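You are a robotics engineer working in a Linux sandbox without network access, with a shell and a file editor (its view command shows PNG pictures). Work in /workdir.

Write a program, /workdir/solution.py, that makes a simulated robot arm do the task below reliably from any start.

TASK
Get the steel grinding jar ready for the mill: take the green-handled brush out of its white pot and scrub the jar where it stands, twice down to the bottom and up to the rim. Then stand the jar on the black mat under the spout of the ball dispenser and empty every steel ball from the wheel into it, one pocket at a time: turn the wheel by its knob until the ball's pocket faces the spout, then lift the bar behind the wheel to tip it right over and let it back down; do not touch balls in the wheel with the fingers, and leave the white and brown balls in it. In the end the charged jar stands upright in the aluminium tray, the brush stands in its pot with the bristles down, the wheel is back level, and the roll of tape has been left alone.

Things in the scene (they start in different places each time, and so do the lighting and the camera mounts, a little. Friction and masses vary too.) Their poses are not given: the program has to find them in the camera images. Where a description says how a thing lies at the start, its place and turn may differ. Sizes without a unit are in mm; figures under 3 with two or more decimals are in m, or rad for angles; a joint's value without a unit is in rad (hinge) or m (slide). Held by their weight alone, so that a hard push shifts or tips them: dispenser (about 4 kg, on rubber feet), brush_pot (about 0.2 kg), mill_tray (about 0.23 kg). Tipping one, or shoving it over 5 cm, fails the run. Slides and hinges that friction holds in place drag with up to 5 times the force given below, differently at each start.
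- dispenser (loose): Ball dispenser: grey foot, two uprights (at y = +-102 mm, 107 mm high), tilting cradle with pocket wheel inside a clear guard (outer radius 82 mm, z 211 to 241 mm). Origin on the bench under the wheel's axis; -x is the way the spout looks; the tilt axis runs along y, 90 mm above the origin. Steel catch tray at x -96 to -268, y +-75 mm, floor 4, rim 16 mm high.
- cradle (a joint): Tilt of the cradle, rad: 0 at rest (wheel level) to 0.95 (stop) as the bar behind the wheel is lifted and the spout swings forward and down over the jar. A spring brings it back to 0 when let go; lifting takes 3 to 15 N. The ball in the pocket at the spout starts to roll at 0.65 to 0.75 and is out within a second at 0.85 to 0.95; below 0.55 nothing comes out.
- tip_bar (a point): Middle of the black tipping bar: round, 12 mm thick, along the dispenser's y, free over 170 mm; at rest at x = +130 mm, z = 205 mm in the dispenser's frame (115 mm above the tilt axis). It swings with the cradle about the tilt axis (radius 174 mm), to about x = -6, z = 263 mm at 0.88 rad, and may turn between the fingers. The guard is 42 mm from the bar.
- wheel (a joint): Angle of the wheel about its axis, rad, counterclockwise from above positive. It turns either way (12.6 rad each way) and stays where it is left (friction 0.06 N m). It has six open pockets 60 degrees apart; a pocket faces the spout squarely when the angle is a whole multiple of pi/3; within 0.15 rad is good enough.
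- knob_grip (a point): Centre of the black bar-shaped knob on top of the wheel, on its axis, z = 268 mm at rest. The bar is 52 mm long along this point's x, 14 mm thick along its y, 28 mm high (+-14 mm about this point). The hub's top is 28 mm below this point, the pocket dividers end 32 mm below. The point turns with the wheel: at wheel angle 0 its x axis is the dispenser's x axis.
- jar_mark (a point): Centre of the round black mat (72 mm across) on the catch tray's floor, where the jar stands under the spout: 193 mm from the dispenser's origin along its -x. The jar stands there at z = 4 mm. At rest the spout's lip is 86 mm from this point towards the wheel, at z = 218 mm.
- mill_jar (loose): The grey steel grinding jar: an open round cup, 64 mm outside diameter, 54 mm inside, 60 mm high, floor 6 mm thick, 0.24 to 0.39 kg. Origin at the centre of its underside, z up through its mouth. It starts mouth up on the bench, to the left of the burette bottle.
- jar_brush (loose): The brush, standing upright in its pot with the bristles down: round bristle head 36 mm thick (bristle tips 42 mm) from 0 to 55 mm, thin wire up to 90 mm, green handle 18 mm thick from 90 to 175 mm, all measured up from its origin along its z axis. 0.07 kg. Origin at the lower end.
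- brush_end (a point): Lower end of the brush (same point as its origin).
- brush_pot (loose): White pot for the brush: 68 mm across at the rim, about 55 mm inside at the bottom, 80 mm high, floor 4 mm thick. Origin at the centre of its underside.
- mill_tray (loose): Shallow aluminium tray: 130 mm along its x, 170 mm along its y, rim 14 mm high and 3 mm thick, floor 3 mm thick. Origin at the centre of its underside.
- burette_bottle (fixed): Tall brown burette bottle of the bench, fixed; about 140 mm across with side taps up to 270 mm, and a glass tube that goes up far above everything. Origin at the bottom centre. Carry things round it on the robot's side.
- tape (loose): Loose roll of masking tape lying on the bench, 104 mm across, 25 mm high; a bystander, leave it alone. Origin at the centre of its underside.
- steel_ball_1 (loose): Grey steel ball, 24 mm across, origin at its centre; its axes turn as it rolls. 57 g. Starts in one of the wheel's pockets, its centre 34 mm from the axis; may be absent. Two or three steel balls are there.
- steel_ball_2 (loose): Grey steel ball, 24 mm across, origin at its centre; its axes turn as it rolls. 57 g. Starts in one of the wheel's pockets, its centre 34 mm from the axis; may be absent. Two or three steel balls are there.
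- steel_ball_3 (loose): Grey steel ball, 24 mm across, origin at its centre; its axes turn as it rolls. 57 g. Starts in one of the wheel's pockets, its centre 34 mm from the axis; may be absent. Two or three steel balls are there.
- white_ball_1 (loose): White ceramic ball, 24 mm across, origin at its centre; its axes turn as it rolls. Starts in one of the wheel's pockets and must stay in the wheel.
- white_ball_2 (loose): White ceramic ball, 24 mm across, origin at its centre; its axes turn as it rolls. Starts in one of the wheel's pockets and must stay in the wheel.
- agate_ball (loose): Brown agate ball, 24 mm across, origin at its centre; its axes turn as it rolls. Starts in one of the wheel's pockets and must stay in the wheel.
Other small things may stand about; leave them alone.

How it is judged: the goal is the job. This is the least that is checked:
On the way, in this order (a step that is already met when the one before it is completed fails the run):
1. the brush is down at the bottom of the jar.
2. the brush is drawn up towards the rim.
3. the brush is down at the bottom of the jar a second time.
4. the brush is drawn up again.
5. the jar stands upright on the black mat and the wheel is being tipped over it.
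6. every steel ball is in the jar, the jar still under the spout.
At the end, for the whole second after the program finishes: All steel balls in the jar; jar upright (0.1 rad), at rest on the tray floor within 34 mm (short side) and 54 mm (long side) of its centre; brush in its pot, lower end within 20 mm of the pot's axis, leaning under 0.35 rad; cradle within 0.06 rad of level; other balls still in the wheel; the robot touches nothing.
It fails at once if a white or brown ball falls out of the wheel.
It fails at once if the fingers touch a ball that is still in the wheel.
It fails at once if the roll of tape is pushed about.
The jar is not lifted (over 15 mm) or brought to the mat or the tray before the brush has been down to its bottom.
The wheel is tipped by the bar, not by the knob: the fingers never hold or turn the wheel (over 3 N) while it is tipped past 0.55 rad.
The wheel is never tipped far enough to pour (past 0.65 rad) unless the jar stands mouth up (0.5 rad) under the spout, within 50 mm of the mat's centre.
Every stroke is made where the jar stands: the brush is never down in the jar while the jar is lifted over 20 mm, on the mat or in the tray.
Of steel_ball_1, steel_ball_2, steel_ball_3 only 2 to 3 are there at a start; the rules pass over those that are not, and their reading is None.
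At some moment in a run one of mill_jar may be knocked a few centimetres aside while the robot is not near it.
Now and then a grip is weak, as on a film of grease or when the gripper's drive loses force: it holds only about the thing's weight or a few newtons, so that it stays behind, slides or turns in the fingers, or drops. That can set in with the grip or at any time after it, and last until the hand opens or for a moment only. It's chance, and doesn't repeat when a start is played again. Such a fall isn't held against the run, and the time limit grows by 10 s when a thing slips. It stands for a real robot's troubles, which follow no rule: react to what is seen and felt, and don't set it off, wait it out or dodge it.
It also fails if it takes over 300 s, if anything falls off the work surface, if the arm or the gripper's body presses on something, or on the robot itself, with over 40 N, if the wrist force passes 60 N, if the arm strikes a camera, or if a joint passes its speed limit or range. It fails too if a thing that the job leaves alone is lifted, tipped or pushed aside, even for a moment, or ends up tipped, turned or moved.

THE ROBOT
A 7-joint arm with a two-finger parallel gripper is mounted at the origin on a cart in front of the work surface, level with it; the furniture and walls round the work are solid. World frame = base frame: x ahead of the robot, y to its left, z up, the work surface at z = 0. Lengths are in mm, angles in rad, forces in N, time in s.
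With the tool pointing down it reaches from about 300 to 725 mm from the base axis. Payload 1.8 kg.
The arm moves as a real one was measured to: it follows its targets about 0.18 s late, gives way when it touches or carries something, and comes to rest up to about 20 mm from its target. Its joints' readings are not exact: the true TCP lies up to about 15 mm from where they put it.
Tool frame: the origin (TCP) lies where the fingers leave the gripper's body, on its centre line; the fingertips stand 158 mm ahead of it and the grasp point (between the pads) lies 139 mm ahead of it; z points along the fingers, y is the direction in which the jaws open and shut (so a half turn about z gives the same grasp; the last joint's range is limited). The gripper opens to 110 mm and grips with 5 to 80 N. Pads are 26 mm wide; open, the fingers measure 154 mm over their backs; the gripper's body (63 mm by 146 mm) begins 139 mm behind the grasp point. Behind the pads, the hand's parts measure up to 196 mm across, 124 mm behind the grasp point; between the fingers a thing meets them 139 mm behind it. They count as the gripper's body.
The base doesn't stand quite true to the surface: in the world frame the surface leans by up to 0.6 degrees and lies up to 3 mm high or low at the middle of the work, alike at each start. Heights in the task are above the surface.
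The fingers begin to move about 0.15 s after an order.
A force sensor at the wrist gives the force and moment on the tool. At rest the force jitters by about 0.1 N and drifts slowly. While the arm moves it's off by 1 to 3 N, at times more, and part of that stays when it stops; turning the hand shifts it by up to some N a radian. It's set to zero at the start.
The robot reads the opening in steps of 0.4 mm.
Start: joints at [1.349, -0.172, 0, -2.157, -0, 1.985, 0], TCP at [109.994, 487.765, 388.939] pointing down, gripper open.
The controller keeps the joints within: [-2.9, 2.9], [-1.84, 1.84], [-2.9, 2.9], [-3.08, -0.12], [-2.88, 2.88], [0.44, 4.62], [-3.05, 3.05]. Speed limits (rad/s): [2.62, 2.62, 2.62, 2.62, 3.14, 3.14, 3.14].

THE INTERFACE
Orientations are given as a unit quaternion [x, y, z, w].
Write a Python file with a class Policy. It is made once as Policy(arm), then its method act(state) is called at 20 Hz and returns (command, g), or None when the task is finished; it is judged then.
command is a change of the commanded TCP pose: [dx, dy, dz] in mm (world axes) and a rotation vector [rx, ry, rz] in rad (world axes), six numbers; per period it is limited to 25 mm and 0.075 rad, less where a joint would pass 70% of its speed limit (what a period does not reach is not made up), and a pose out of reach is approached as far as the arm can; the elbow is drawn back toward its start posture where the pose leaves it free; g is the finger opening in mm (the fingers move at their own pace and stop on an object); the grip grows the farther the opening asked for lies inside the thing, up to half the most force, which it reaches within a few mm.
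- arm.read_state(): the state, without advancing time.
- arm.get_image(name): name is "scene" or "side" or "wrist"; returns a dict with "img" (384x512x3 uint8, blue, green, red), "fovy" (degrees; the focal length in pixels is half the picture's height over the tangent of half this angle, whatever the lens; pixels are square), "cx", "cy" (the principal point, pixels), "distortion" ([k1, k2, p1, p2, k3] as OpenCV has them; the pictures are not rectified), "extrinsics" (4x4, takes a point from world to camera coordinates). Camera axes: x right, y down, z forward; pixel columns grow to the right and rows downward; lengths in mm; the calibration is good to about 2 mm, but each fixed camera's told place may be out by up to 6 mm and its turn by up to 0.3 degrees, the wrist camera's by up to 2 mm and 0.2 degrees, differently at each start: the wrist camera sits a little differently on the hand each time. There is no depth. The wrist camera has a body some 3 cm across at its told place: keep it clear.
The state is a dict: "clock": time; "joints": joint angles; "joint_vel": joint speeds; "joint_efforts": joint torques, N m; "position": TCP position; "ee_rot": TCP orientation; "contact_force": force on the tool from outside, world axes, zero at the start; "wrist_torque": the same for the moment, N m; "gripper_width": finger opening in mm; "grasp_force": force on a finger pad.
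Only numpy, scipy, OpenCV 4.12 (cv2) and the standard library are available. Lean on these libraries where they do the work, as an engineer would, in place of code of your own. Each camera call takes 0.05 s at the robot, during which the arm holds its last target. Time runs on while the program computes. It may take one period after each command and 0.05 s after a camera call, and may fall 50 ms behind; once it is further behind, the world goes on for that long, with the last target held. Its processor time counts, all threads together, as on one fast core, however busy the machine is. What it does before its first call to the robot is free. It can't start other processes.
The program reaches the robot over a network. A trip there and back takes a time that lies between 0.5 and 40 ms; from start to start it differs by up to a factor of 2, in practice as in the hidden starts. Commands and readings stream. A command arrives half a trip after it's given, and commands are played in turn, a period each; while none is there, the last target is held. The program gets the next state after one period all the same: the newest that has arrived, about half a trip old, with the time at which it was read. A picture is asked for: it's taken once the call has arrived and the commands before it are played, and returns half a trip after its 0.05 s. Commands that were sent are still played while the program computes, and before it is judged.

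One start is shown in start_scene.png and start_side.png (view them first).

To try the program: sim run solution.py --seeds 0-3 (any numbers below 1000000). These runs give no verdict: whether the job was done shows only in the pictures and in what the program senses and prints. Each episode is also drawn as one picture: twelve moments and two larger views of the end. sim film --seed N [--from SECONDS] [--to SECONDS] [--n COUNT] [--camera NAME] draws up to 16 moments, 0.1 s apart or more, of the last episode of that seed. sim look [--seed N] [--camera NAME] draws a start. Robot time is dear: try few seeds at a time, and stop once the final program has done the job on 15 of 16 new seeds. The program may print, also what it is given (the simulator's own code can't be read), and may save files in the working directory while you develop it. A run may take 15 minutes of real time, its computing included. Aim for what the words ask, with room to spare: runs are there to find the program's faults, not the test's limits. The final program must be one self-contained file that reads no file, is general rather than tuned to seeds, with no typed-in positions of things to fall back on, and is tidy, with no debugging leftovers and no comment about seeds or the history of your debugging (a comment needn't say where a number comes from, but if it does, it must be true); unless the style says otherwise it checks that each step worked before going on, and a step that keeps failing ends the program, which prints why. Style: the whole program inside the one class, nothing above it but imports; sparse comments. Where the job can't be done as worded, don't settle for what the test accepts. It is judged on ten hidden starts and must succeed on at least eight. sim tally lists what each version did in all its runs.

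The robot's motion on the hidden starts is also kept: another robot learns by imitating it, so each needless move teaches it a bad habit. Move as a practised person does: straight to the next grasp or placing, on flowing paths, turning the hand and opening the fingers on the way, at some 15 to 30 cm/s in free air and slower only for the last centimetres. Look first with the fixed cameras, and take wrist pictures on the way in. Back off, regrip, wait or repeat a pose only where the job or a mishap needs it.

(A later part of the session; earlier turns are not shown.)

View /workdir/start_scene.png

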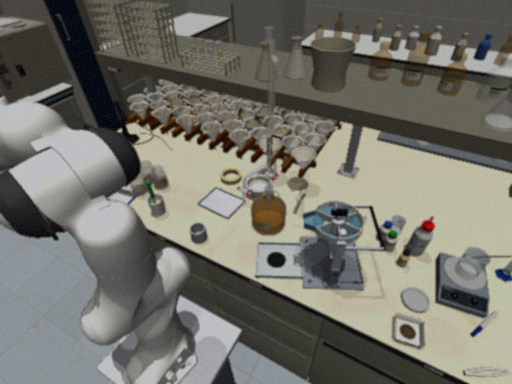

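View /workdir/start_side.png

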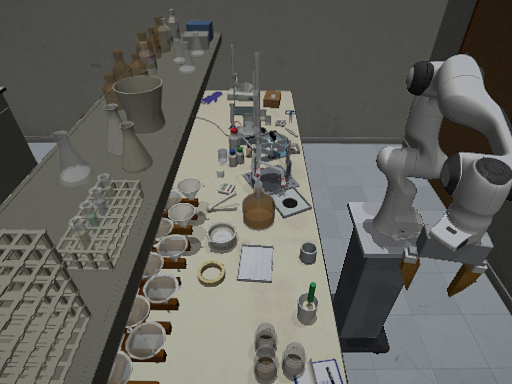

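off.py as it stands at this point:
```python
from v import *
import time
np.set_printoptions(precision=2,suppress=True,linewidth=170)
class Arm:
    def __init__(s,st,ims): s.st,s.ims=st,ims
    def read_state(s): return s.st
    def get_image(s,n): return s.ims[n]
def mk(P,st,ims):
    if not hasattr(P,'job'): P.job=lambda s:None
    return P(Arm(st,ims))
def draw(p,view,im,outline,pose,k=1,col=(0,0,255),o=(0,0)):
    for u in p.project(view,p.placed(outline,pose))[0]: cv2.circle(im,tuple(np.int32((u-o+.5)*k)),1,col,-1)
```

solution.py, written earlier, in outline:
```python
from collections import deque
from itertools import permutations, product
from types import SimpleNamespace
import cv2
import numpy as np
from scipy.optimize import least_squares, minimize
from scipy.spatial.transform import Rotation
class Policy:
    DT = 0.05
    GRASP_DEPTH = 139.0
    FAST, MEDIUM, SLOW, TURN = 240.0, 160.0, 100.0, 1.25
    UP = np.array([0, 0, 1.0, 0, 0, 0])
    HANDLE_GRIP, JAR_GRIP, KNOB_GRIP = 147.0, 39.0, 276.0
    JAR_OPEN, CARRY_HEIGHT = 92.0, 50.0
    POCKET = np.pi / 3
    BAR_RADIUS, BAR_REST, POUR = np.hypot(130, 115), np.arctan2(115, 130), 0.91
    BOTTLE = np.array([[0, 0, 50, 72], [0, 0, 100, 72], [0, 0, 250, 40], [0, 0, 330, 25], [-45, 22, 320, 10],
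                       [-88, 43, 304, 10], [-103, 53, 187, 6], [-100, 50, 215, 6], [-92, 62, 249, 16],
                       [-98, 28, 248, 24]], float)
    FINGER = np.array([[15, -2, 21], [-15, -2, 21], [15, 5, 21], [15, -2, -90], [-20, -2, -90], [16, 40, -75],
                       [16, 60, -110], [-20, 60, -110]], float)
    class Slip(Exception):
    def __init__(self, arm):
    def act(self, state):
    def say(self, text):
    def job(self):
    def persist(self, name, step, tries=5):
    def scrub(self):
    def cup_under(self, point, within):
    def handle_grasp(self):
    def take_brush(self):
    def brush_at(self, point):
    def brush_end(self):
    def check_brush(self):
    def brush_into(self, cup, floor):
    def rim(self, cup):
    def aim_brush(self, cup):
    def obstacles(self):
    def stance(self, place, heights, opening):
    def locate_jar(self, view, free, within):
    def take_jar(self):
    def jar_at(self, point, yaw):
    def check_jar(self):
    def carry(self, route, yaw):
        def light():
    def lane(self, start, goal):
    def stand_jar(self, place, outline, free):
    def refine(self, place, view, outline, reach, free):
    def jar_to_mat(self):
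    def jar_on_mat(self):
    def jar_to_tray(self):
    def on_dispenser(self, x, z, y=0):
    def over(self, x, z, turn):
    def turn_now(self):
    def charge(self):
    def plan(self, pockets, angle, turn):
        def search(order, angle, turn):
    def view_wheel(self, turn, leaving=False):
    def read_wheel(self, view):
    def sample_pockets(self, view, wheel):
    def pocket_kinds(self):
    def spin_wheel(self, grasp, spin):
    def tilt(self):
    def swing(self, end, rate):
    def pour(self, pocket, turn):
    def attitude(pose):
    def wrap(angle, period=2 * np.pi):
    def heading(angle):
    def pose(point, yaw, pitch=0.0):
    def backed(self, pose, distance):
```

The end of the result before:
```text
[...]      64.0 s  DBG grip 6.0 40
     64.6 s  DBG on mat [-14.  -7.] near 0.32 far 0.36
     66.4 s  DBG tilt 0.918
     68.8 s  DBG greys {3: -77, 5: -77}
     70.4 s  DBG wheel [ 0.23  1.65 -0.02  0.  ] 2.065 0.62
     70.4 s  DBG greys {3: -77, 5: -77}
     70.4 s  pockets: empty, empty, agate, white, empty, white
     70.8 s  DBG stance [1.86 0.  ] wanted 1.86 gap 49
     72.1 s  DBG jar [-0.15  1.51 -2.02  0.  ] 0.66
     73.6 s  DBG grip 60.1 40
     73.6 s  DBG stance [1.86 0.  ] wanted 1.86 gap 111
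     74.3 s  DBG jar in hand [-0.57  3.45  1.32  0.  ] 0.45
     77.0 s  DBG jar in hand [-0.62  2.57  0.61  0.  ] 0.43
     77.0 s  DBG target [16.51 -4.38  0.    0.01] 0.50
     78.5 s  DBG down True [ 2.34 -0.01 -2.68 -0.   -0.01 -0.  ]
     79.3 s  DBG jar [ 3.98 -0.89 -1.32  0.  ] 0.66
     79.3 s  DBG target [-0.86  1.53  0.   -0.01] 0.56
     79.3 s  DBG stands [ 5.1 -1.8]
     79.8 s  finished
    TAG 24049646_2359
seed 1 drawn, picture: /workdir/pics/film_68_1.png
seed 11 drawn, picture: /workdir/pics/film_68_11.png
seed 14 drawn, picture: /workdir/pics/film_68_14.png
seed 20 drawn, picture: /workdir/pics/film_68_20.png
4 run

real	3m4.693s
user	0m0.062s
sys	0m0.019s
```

```bash
cd /workdir; cat > t6.py <<'E'
from off import *
from solution import Policy
import sys
rows=[];W=[]
for s in sys.argv[1:]:
    log,ims=pickle.load(open(f'd/c{s}.pkl','rb'))
    p=mk(Policy,log[0][0],{x[1]:x[3] for x in ims[:3]});p.survey()
    for n in ('scene','side'):
        r=[]
        for x in ims[:3]+[x for x in ims if x[0]=='jar_on_mat']:
            if x[1]!=n: continue
            p.arm.ims[n]=x[3];v=p.look(n);m=p.mat_seen[n];c=p.project(v,m[:3]+[0,0,30]).astype(int)
            im=cv2.resize(v.image[c[1]-28:c[1]+28,c[0]-28:c[0]+28],None,fx=4,fy=4,interpolation=cv2.INTER_CUBIC)
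            draw(p,v,im,p.jar_outline(v,m),m+[0,0,4,0],4,o=c-28);r.append(im)
        rows.append(np.hstack((r+[r[0]*0]*5)[:5]))
    cj=[x for x in ims if x[0]=='stand_jar' or x[0]=='check_jar']
    k=[i for i,x in enumerate(cj) if x[0]=='stand_jar'][0]
    W.append(np.hstack([cv2.resize(x[3]['img'][40:360,96:416],(448,448)) for x in cj[k-1:k+1]]))
cv2.imwrite('t.png',np.hstack([np.vstack(rows),np.vstack(W)]))
E
python3 t6.py 1 14 20 11
```

View /workdir/t.png

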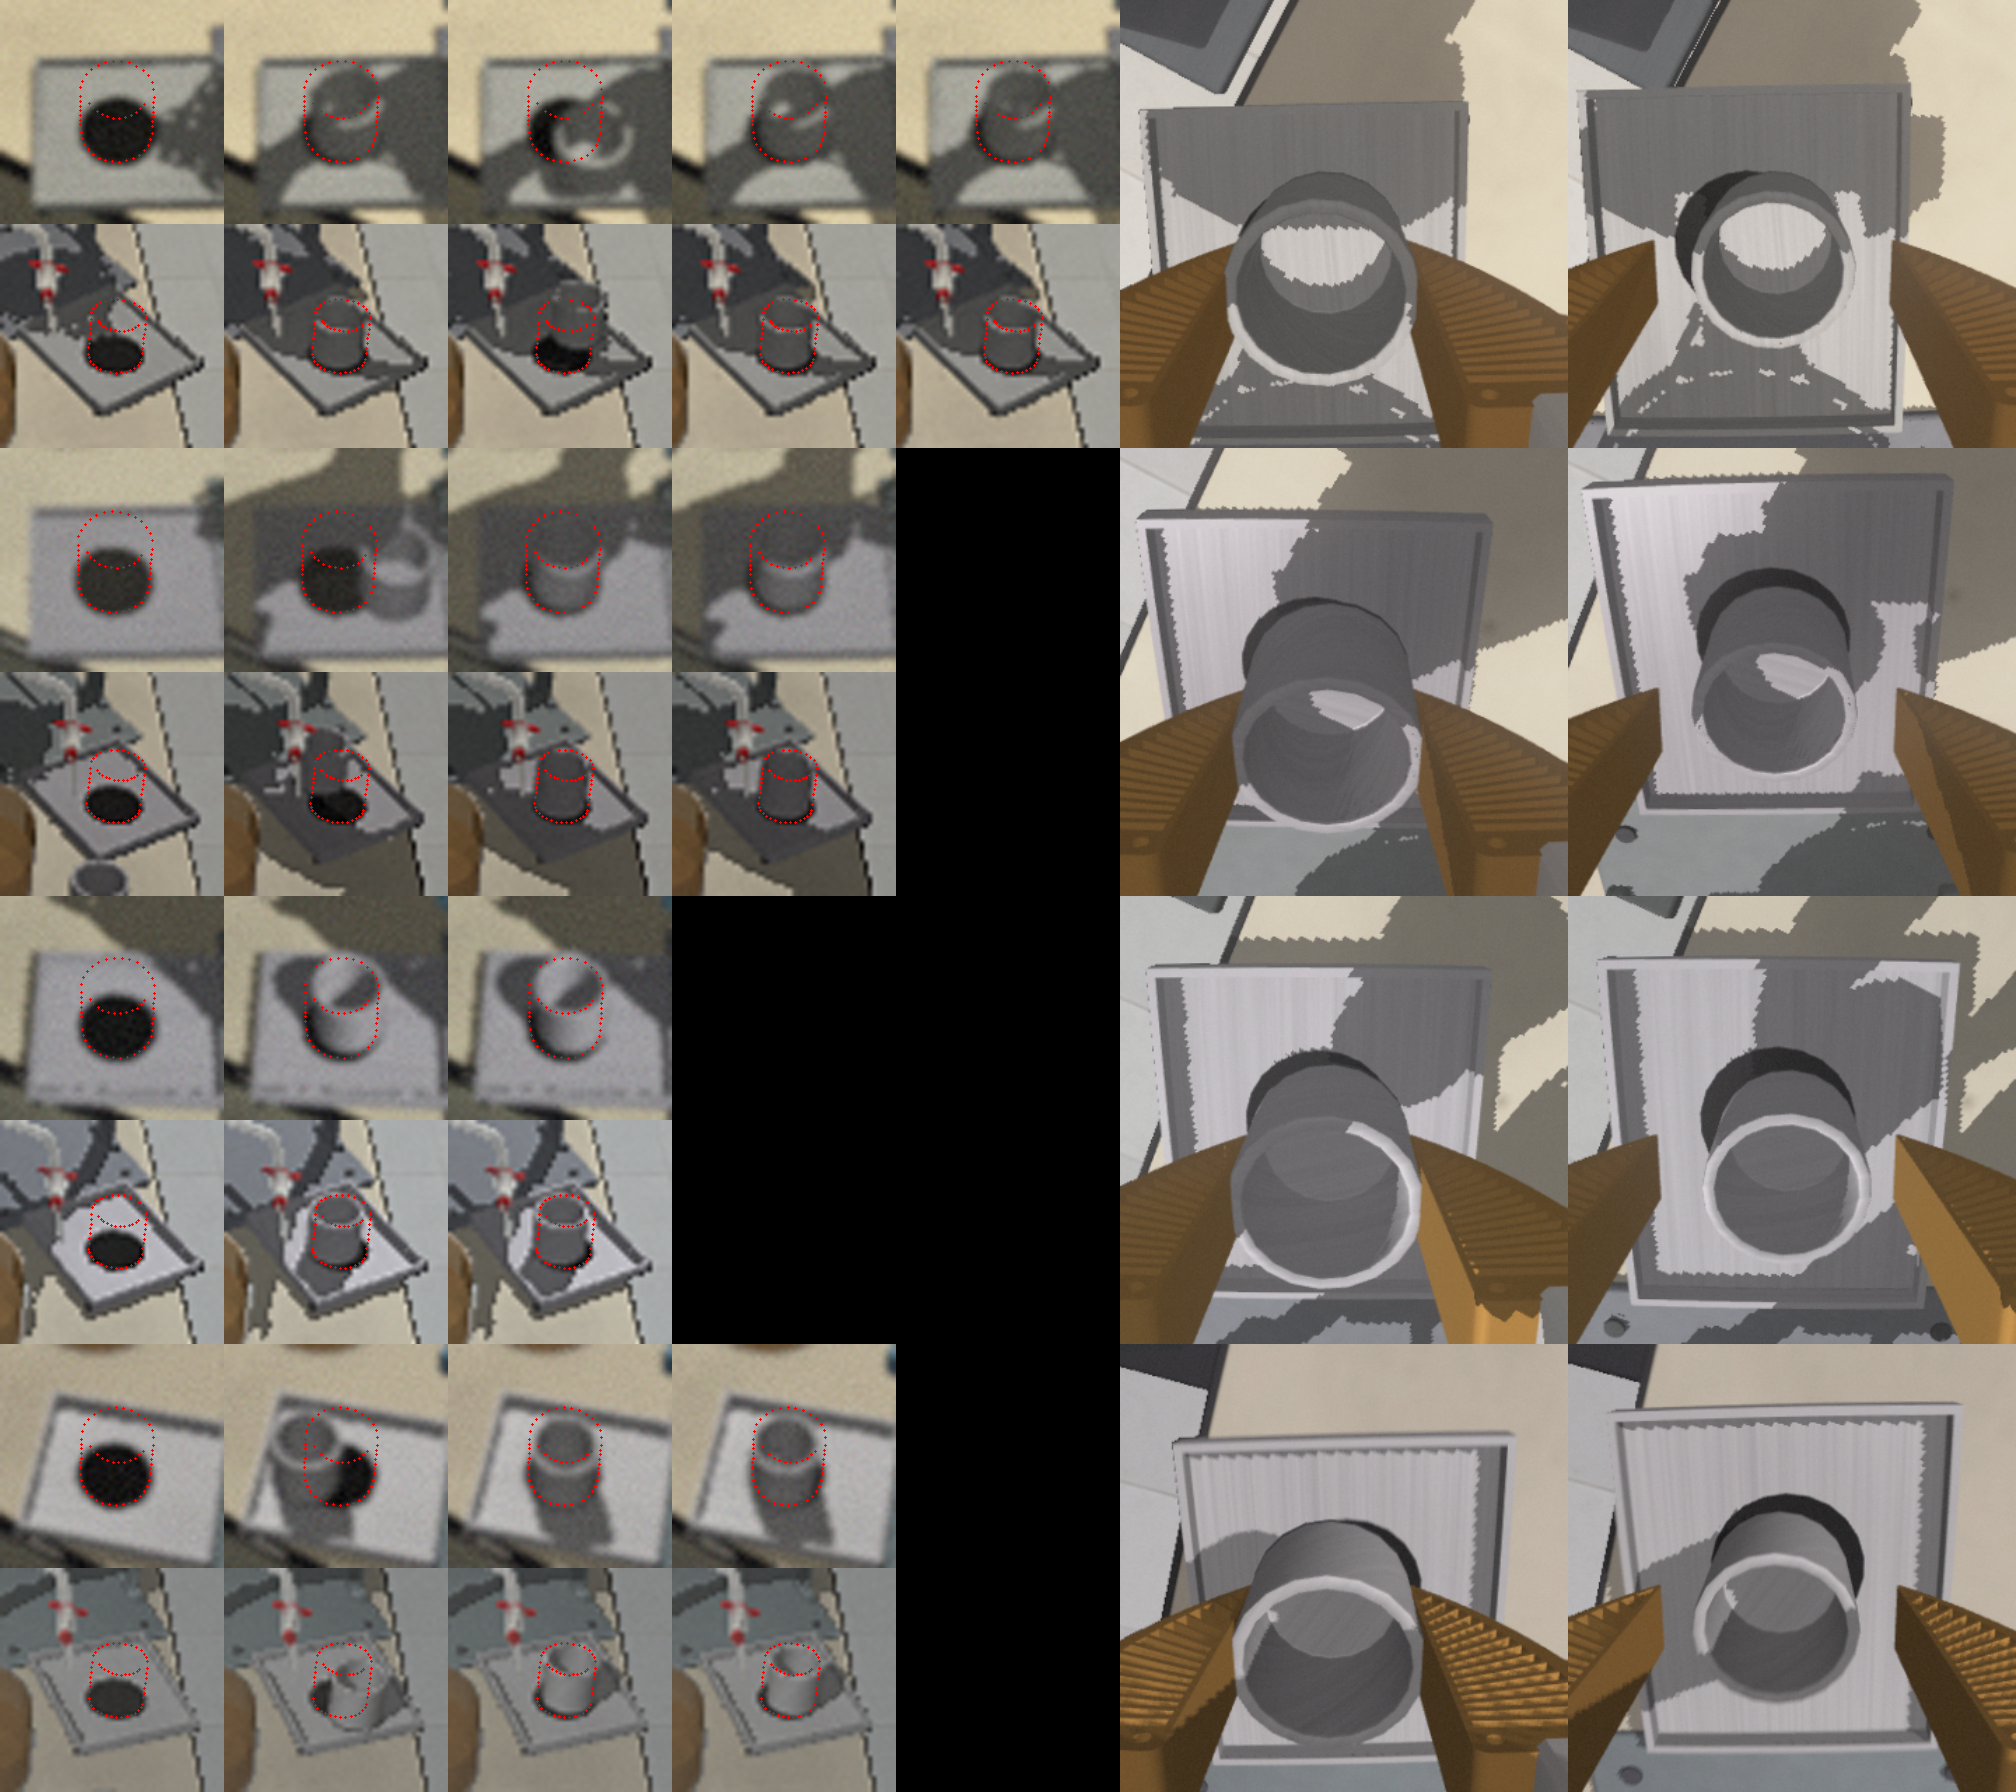

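```bash
cd /workdir; cat > ev.py <<'E'
import sys,pickle,numpy as np
log,ims=pickle.load(open(f'd/{sys.argv[1]}.pkl','rb'));np.set_printoptions(precision=1,suppress=True,linewidth=200)
for l in log:
    s=l[0]
    if float(sys.argv[2])<=s['clock']<=float(sys.argv[3]): print('%.2f'%s['clock'],l[5][:3],s['contact_force'],'w %.1f gf %.1f cmd %.0f'%(s['gripper_width'],s['grasp_force'],l[6]),'/'.join(l[7][-3:]))
E
python3 ev.py c11 18.5 20; echo; python3 ev.py c14 70.1 71.1; python3 - <<'E'
import pickle,numpy as np
for s in (1,11,14,20):
    log,_=pickle.load(open(f'/workdir/d/c{s}.pkl','rb'))
    print(s,[(round(l[0]['clock'],1),round(l[0]['grasp_force'])) for a,l in zip(log,log[8:]) if l[6]==a[6] and l[6] in(1,3,7,53) and l[0]['grasp_force']<37])
E
```

```text
18.53 [446.7  82.5  39.3] [0.7 0.2 0.3] w 66.5 gf 0.0 cmd 53 take_jar/grip/wait
18.58 [447.1  82.7  39.4] [ 0.7  0.6 -2.1] w 61.2 gf 39.9 cmd 53 take_jar/grip/wait
18.63 [447.1  82.8  39.4] [ 0.4  0.4 -2.4] w 61.2 gf 39.9 cmd 53 jar_to_mat/carry/move
18.68 [447.1  82.8  39.4] [ 0.6  0.4 -2.2] w 61.2 gf 39.9 cmd 53 jar_to_mat/carry/move
18.73 [447.1  82.8  39.4] [ 0.6  0.6 -2.1] w 61.2 gf 39.9 cmd 53 jar_to_mat/carry/move
18.78 [447.1  82.7  39.4] [ 0.6  0.6 -1.9] w 61.2 gf 39.9 cmd 53 jar_to_mat/carry/move
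18.83 [447.1  82.7  39.4] [ 0.6  0.6 -1.8] w 61.2 gf 39.9 cmd 53 jar_to_mat/carry/move
18.88 [447.1  82.6  39.4] [ 0.7  0.6 -1.7] w 61.2 gf 39.9 cmd 53 jar_to_mat/carry/move
18.93 [447.1  82.6  39.4] [ 0.6  0.5 -2.1] w 61.2 gf 39.9 cmd 53 jar_to_mat/carry/move
18.98 [447.2  82.7  39.6] [ 0.3  0.3 -2.7] w 61.2 gf 39.9 cmd 53 jar_to_mat/carry/move
19.03 [447.7  82.9  40.2] [ 0.1  0.1 -3.2] w 61.2 gf 39.9 cmd 53 carry/arrive/wait
19.08 [448.9  83.3  41.9] [ 0.5  0.4 -3.9] w 61.2 gf 39.9 cmd 53 carry/arrive/wait
19.13 [450.4  83.7  44.8] [ 0.4  0.8 -3.4] w 61.2 gf 39.9 cmd 53 carry/arrive/wait
19.18 [451.5  83.8  49.1] [ 0.7  1.  -3.3] w 61.2 gf 39.9 cmd 53 carry/arrive/wait
19.23 [452.3  83.5  54.7] [ 0.7  0.2 -3.1] w 61.2 gf 39.9 cmd 53 carry/arrive/wait
19.28 [453.   83.   61.5] [ 0.8  0.4 -2.4] w 60.9 gf 24.1 cmd 53 carry/arrive/wait
19.33 [453.5  82.6  69.2] [ 1.1  0.7 -1.8] w 60.9 gf 19.2 cmd 53 check_jar/touch_down/move
19.43 [454.2  82.8  83.9] [0.2 0.6 0.7] w 55.9 gf 0.9 cmd 92 take_jar/release/wait
19.48 [454.6  83.   89.8] [-0.7 -0.5  1.8] w 54.1 gf 0.0 cmd 92 take_jar/release/wait
19.53 [456.2  83.7  93.4] [0.6 0.3 1.8] w 53.3 gf 0.0 cmd 92 take_jar/release/wait
19.58 [456.8  83.9  94.6] [0.5 0.3 1.5] w 53.3 gf 0.0 cmd 92 take_jar/release/wait
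19.63 [456.7  83.7  94.4] [0.6 0.3 0.6] w 62.4 gf 0.0 cmd 92 take_jar/release/wait
19.68 [456.2  83.4  93.3] [0.4 0.  0.6] w 78.6 gf 0.0 cmd 92 jar_to_mat/take_jar/move
19.73 [455.4  82.9  91.7] [ 0.6 -0.1  0.2] w 87.3 gf 0.0 cmd 92 jar_to_mat/take_jar/move
19.78 [454.4  82.4  89.7] [0.8 0.  0.3] w 90.3 gf 0.0 cmd 92 jar_to_mat/take_jar/move
19.83 [453.3  81.8  87.5] [ 0.5 -0.1 -0. ] w 91.5 gf 0.0 cmd 92 jar_to_mat/take_jar/move
19.88 [452.4  81.5  85.6] [ 0.4 -0.3 -0.3] w 91.9 gf 0.0 cmd 92 jar_to_mat/take_jar/move
19.99 [451.4  81.4  83.8] [ 0.7  0.3 -0.3] w 91.9 gf 0.0 cmd 92 jar_to_mat/take_jar/move

70.10 [ 406.4 -179.3   49.2] [ 0.2 -0.1  0.2] w 66.5 gf 0.3 cmd 53 take_jar/grip/wait
70.15 [ 406.8 -179.7   49.3] [ 0.4  0.1 -0.4] w 60.1 gf 40.0 cmd 53 take_jar/grip/wait
70.20 [ 406.9 -179.6   49.4] [ 0.1  0.2 -0.7] w 60.1 gf 40.0 cmd 53 jar_to_tray/carry/move
70.25 [ 406.9 -179.6   49.4] [ 0.2  0.3 -0.8] w 60.1 gf 40.0 cmd 53 jar_to_tray/carry/move
70.30 [ 406.8 -179.7   49.4] [ 0.2  0.4 -1. ] w 60.1 gf 40.0 cmd 53 jar_to_tray/carry/move
70.35 [ 406.8 -179.7   49.4] [ 0.   0.5 -0.4] w 61.6 gf 15.7 cmd 53 jar_to_tray/carry/move
70.40 [ 406.8 -179.7   49.4] [-0.   0.5 -0.5] w 61.6 gf 13.1 cmd 53 jar_to_tray/carry/move
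70.45 [ 406.8 -179.7   49.4] [ 0.1  0.5 -0.6] w 61.6 gf 12.8 cmd 53 jar_to_tray/carry/move
70.50 [ 406.9 -179.7   49.4] [ 0.2  0.4 -1.2] w 61.6 gf 12.8 cmd 53 jar_to_tray/carry/move
70.55 [ 407.  -179.8   49.7] [-0.2  0.8 -1.7] w 61.6 gf 12.8 cmd 53 jar_to_tray/carry/move
70.60 [ 407.5 -180.2   50.7] [-0.4  0.  -1.5] w 61.6 gf 12.8 cmd 53 carry/arrive/wait
70.65 [ 408.3 -180.8   52.4] [ 0.5 -0.3 -4.4] w 60.1 gf 40.0 cmd 53 carry/arrive/wait
70.70 [ 408.7 -181.2   54.8] [ 0.7 -0.8 -5.3] w 60.1 gf 40.0 cmd 53 carry/arrive/wait
70.75 [ 408.5 -181.3   58.3] [ 0.6 -0.6 -5. ] w 60.1 gf 40.0 cmd 53 carry/arrive/wait
70.80 [ 407.8 -181.2   62.9] [ 0.3  0.  -5.4] w 60.1 gf 40.0 cmd 53 carry/arrive/wait
70.85 [ 407.2 -181.1   68.8] [ 0.2  0.3 -5.3] w 60.1 gf 40.0 cmd 53 carry/arrive/wait
70.90 [ 407.  -181.2   75.5] [-0.  -0.  -4.4] w 60.1 gf 40.0 cmd 53 jar_to_tray/carry/move
71.00 [ 407.6 -181.8   89.4] [ 0.  -0.7 -2.7] w 60.1 gf 40.0 cmd 53 jar_to_tray/carry/move
71.05 [ 408.2 -182.1   95.2] [ 0.6 -0.5 -2.8] w 60.1 gf 40.0 cmd 53 jar_to_tray/carry/move
71.10 [ 408.5 -182.3   99.6] [ 0.4  0.1 -2.6] w 60.1 gf 40.0 cmd 53 jar_to_tray/carry/move
1 []
11 [(19.3, 24), (19.3, 19)]
14 [(20.9, 35), (21.0, 32), (21.0, 32), (21.1, 31), (21.1, 31), (21.2, 31), (21.2, 31), (21.3, 31), (21.3, 31), (21.4, 31), (21.4, 31), (21.5, 31), (21.5, 31), (21.6, 31), (21.6, 31), (21.7, 31), (21.7, 31), (21.8, 31), (21.8, 31), (21.9, 31), (21.9, 31), (22.0, 31), (22.0, 31), (22.1, 31), (22.2, 31), (22.2, 31), (22.3, 31), (22.3, 31), (22.4, 31), (22.4, 31), (22.5, 31), (22.5, 31), (22.6, 31), (22.6, 31), (22.7, 31), (22.7, 31), (22.8, 31), (22.8, 31), (22.9, 31), (22.9, 31), (23.0, 31), (23.0, 31), (23.1, 31), (70.3, 16), (70.4, 13), (70.5, 13), (70.5, 13), (70.5, 13), (70.6, 13)]
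20 []
```

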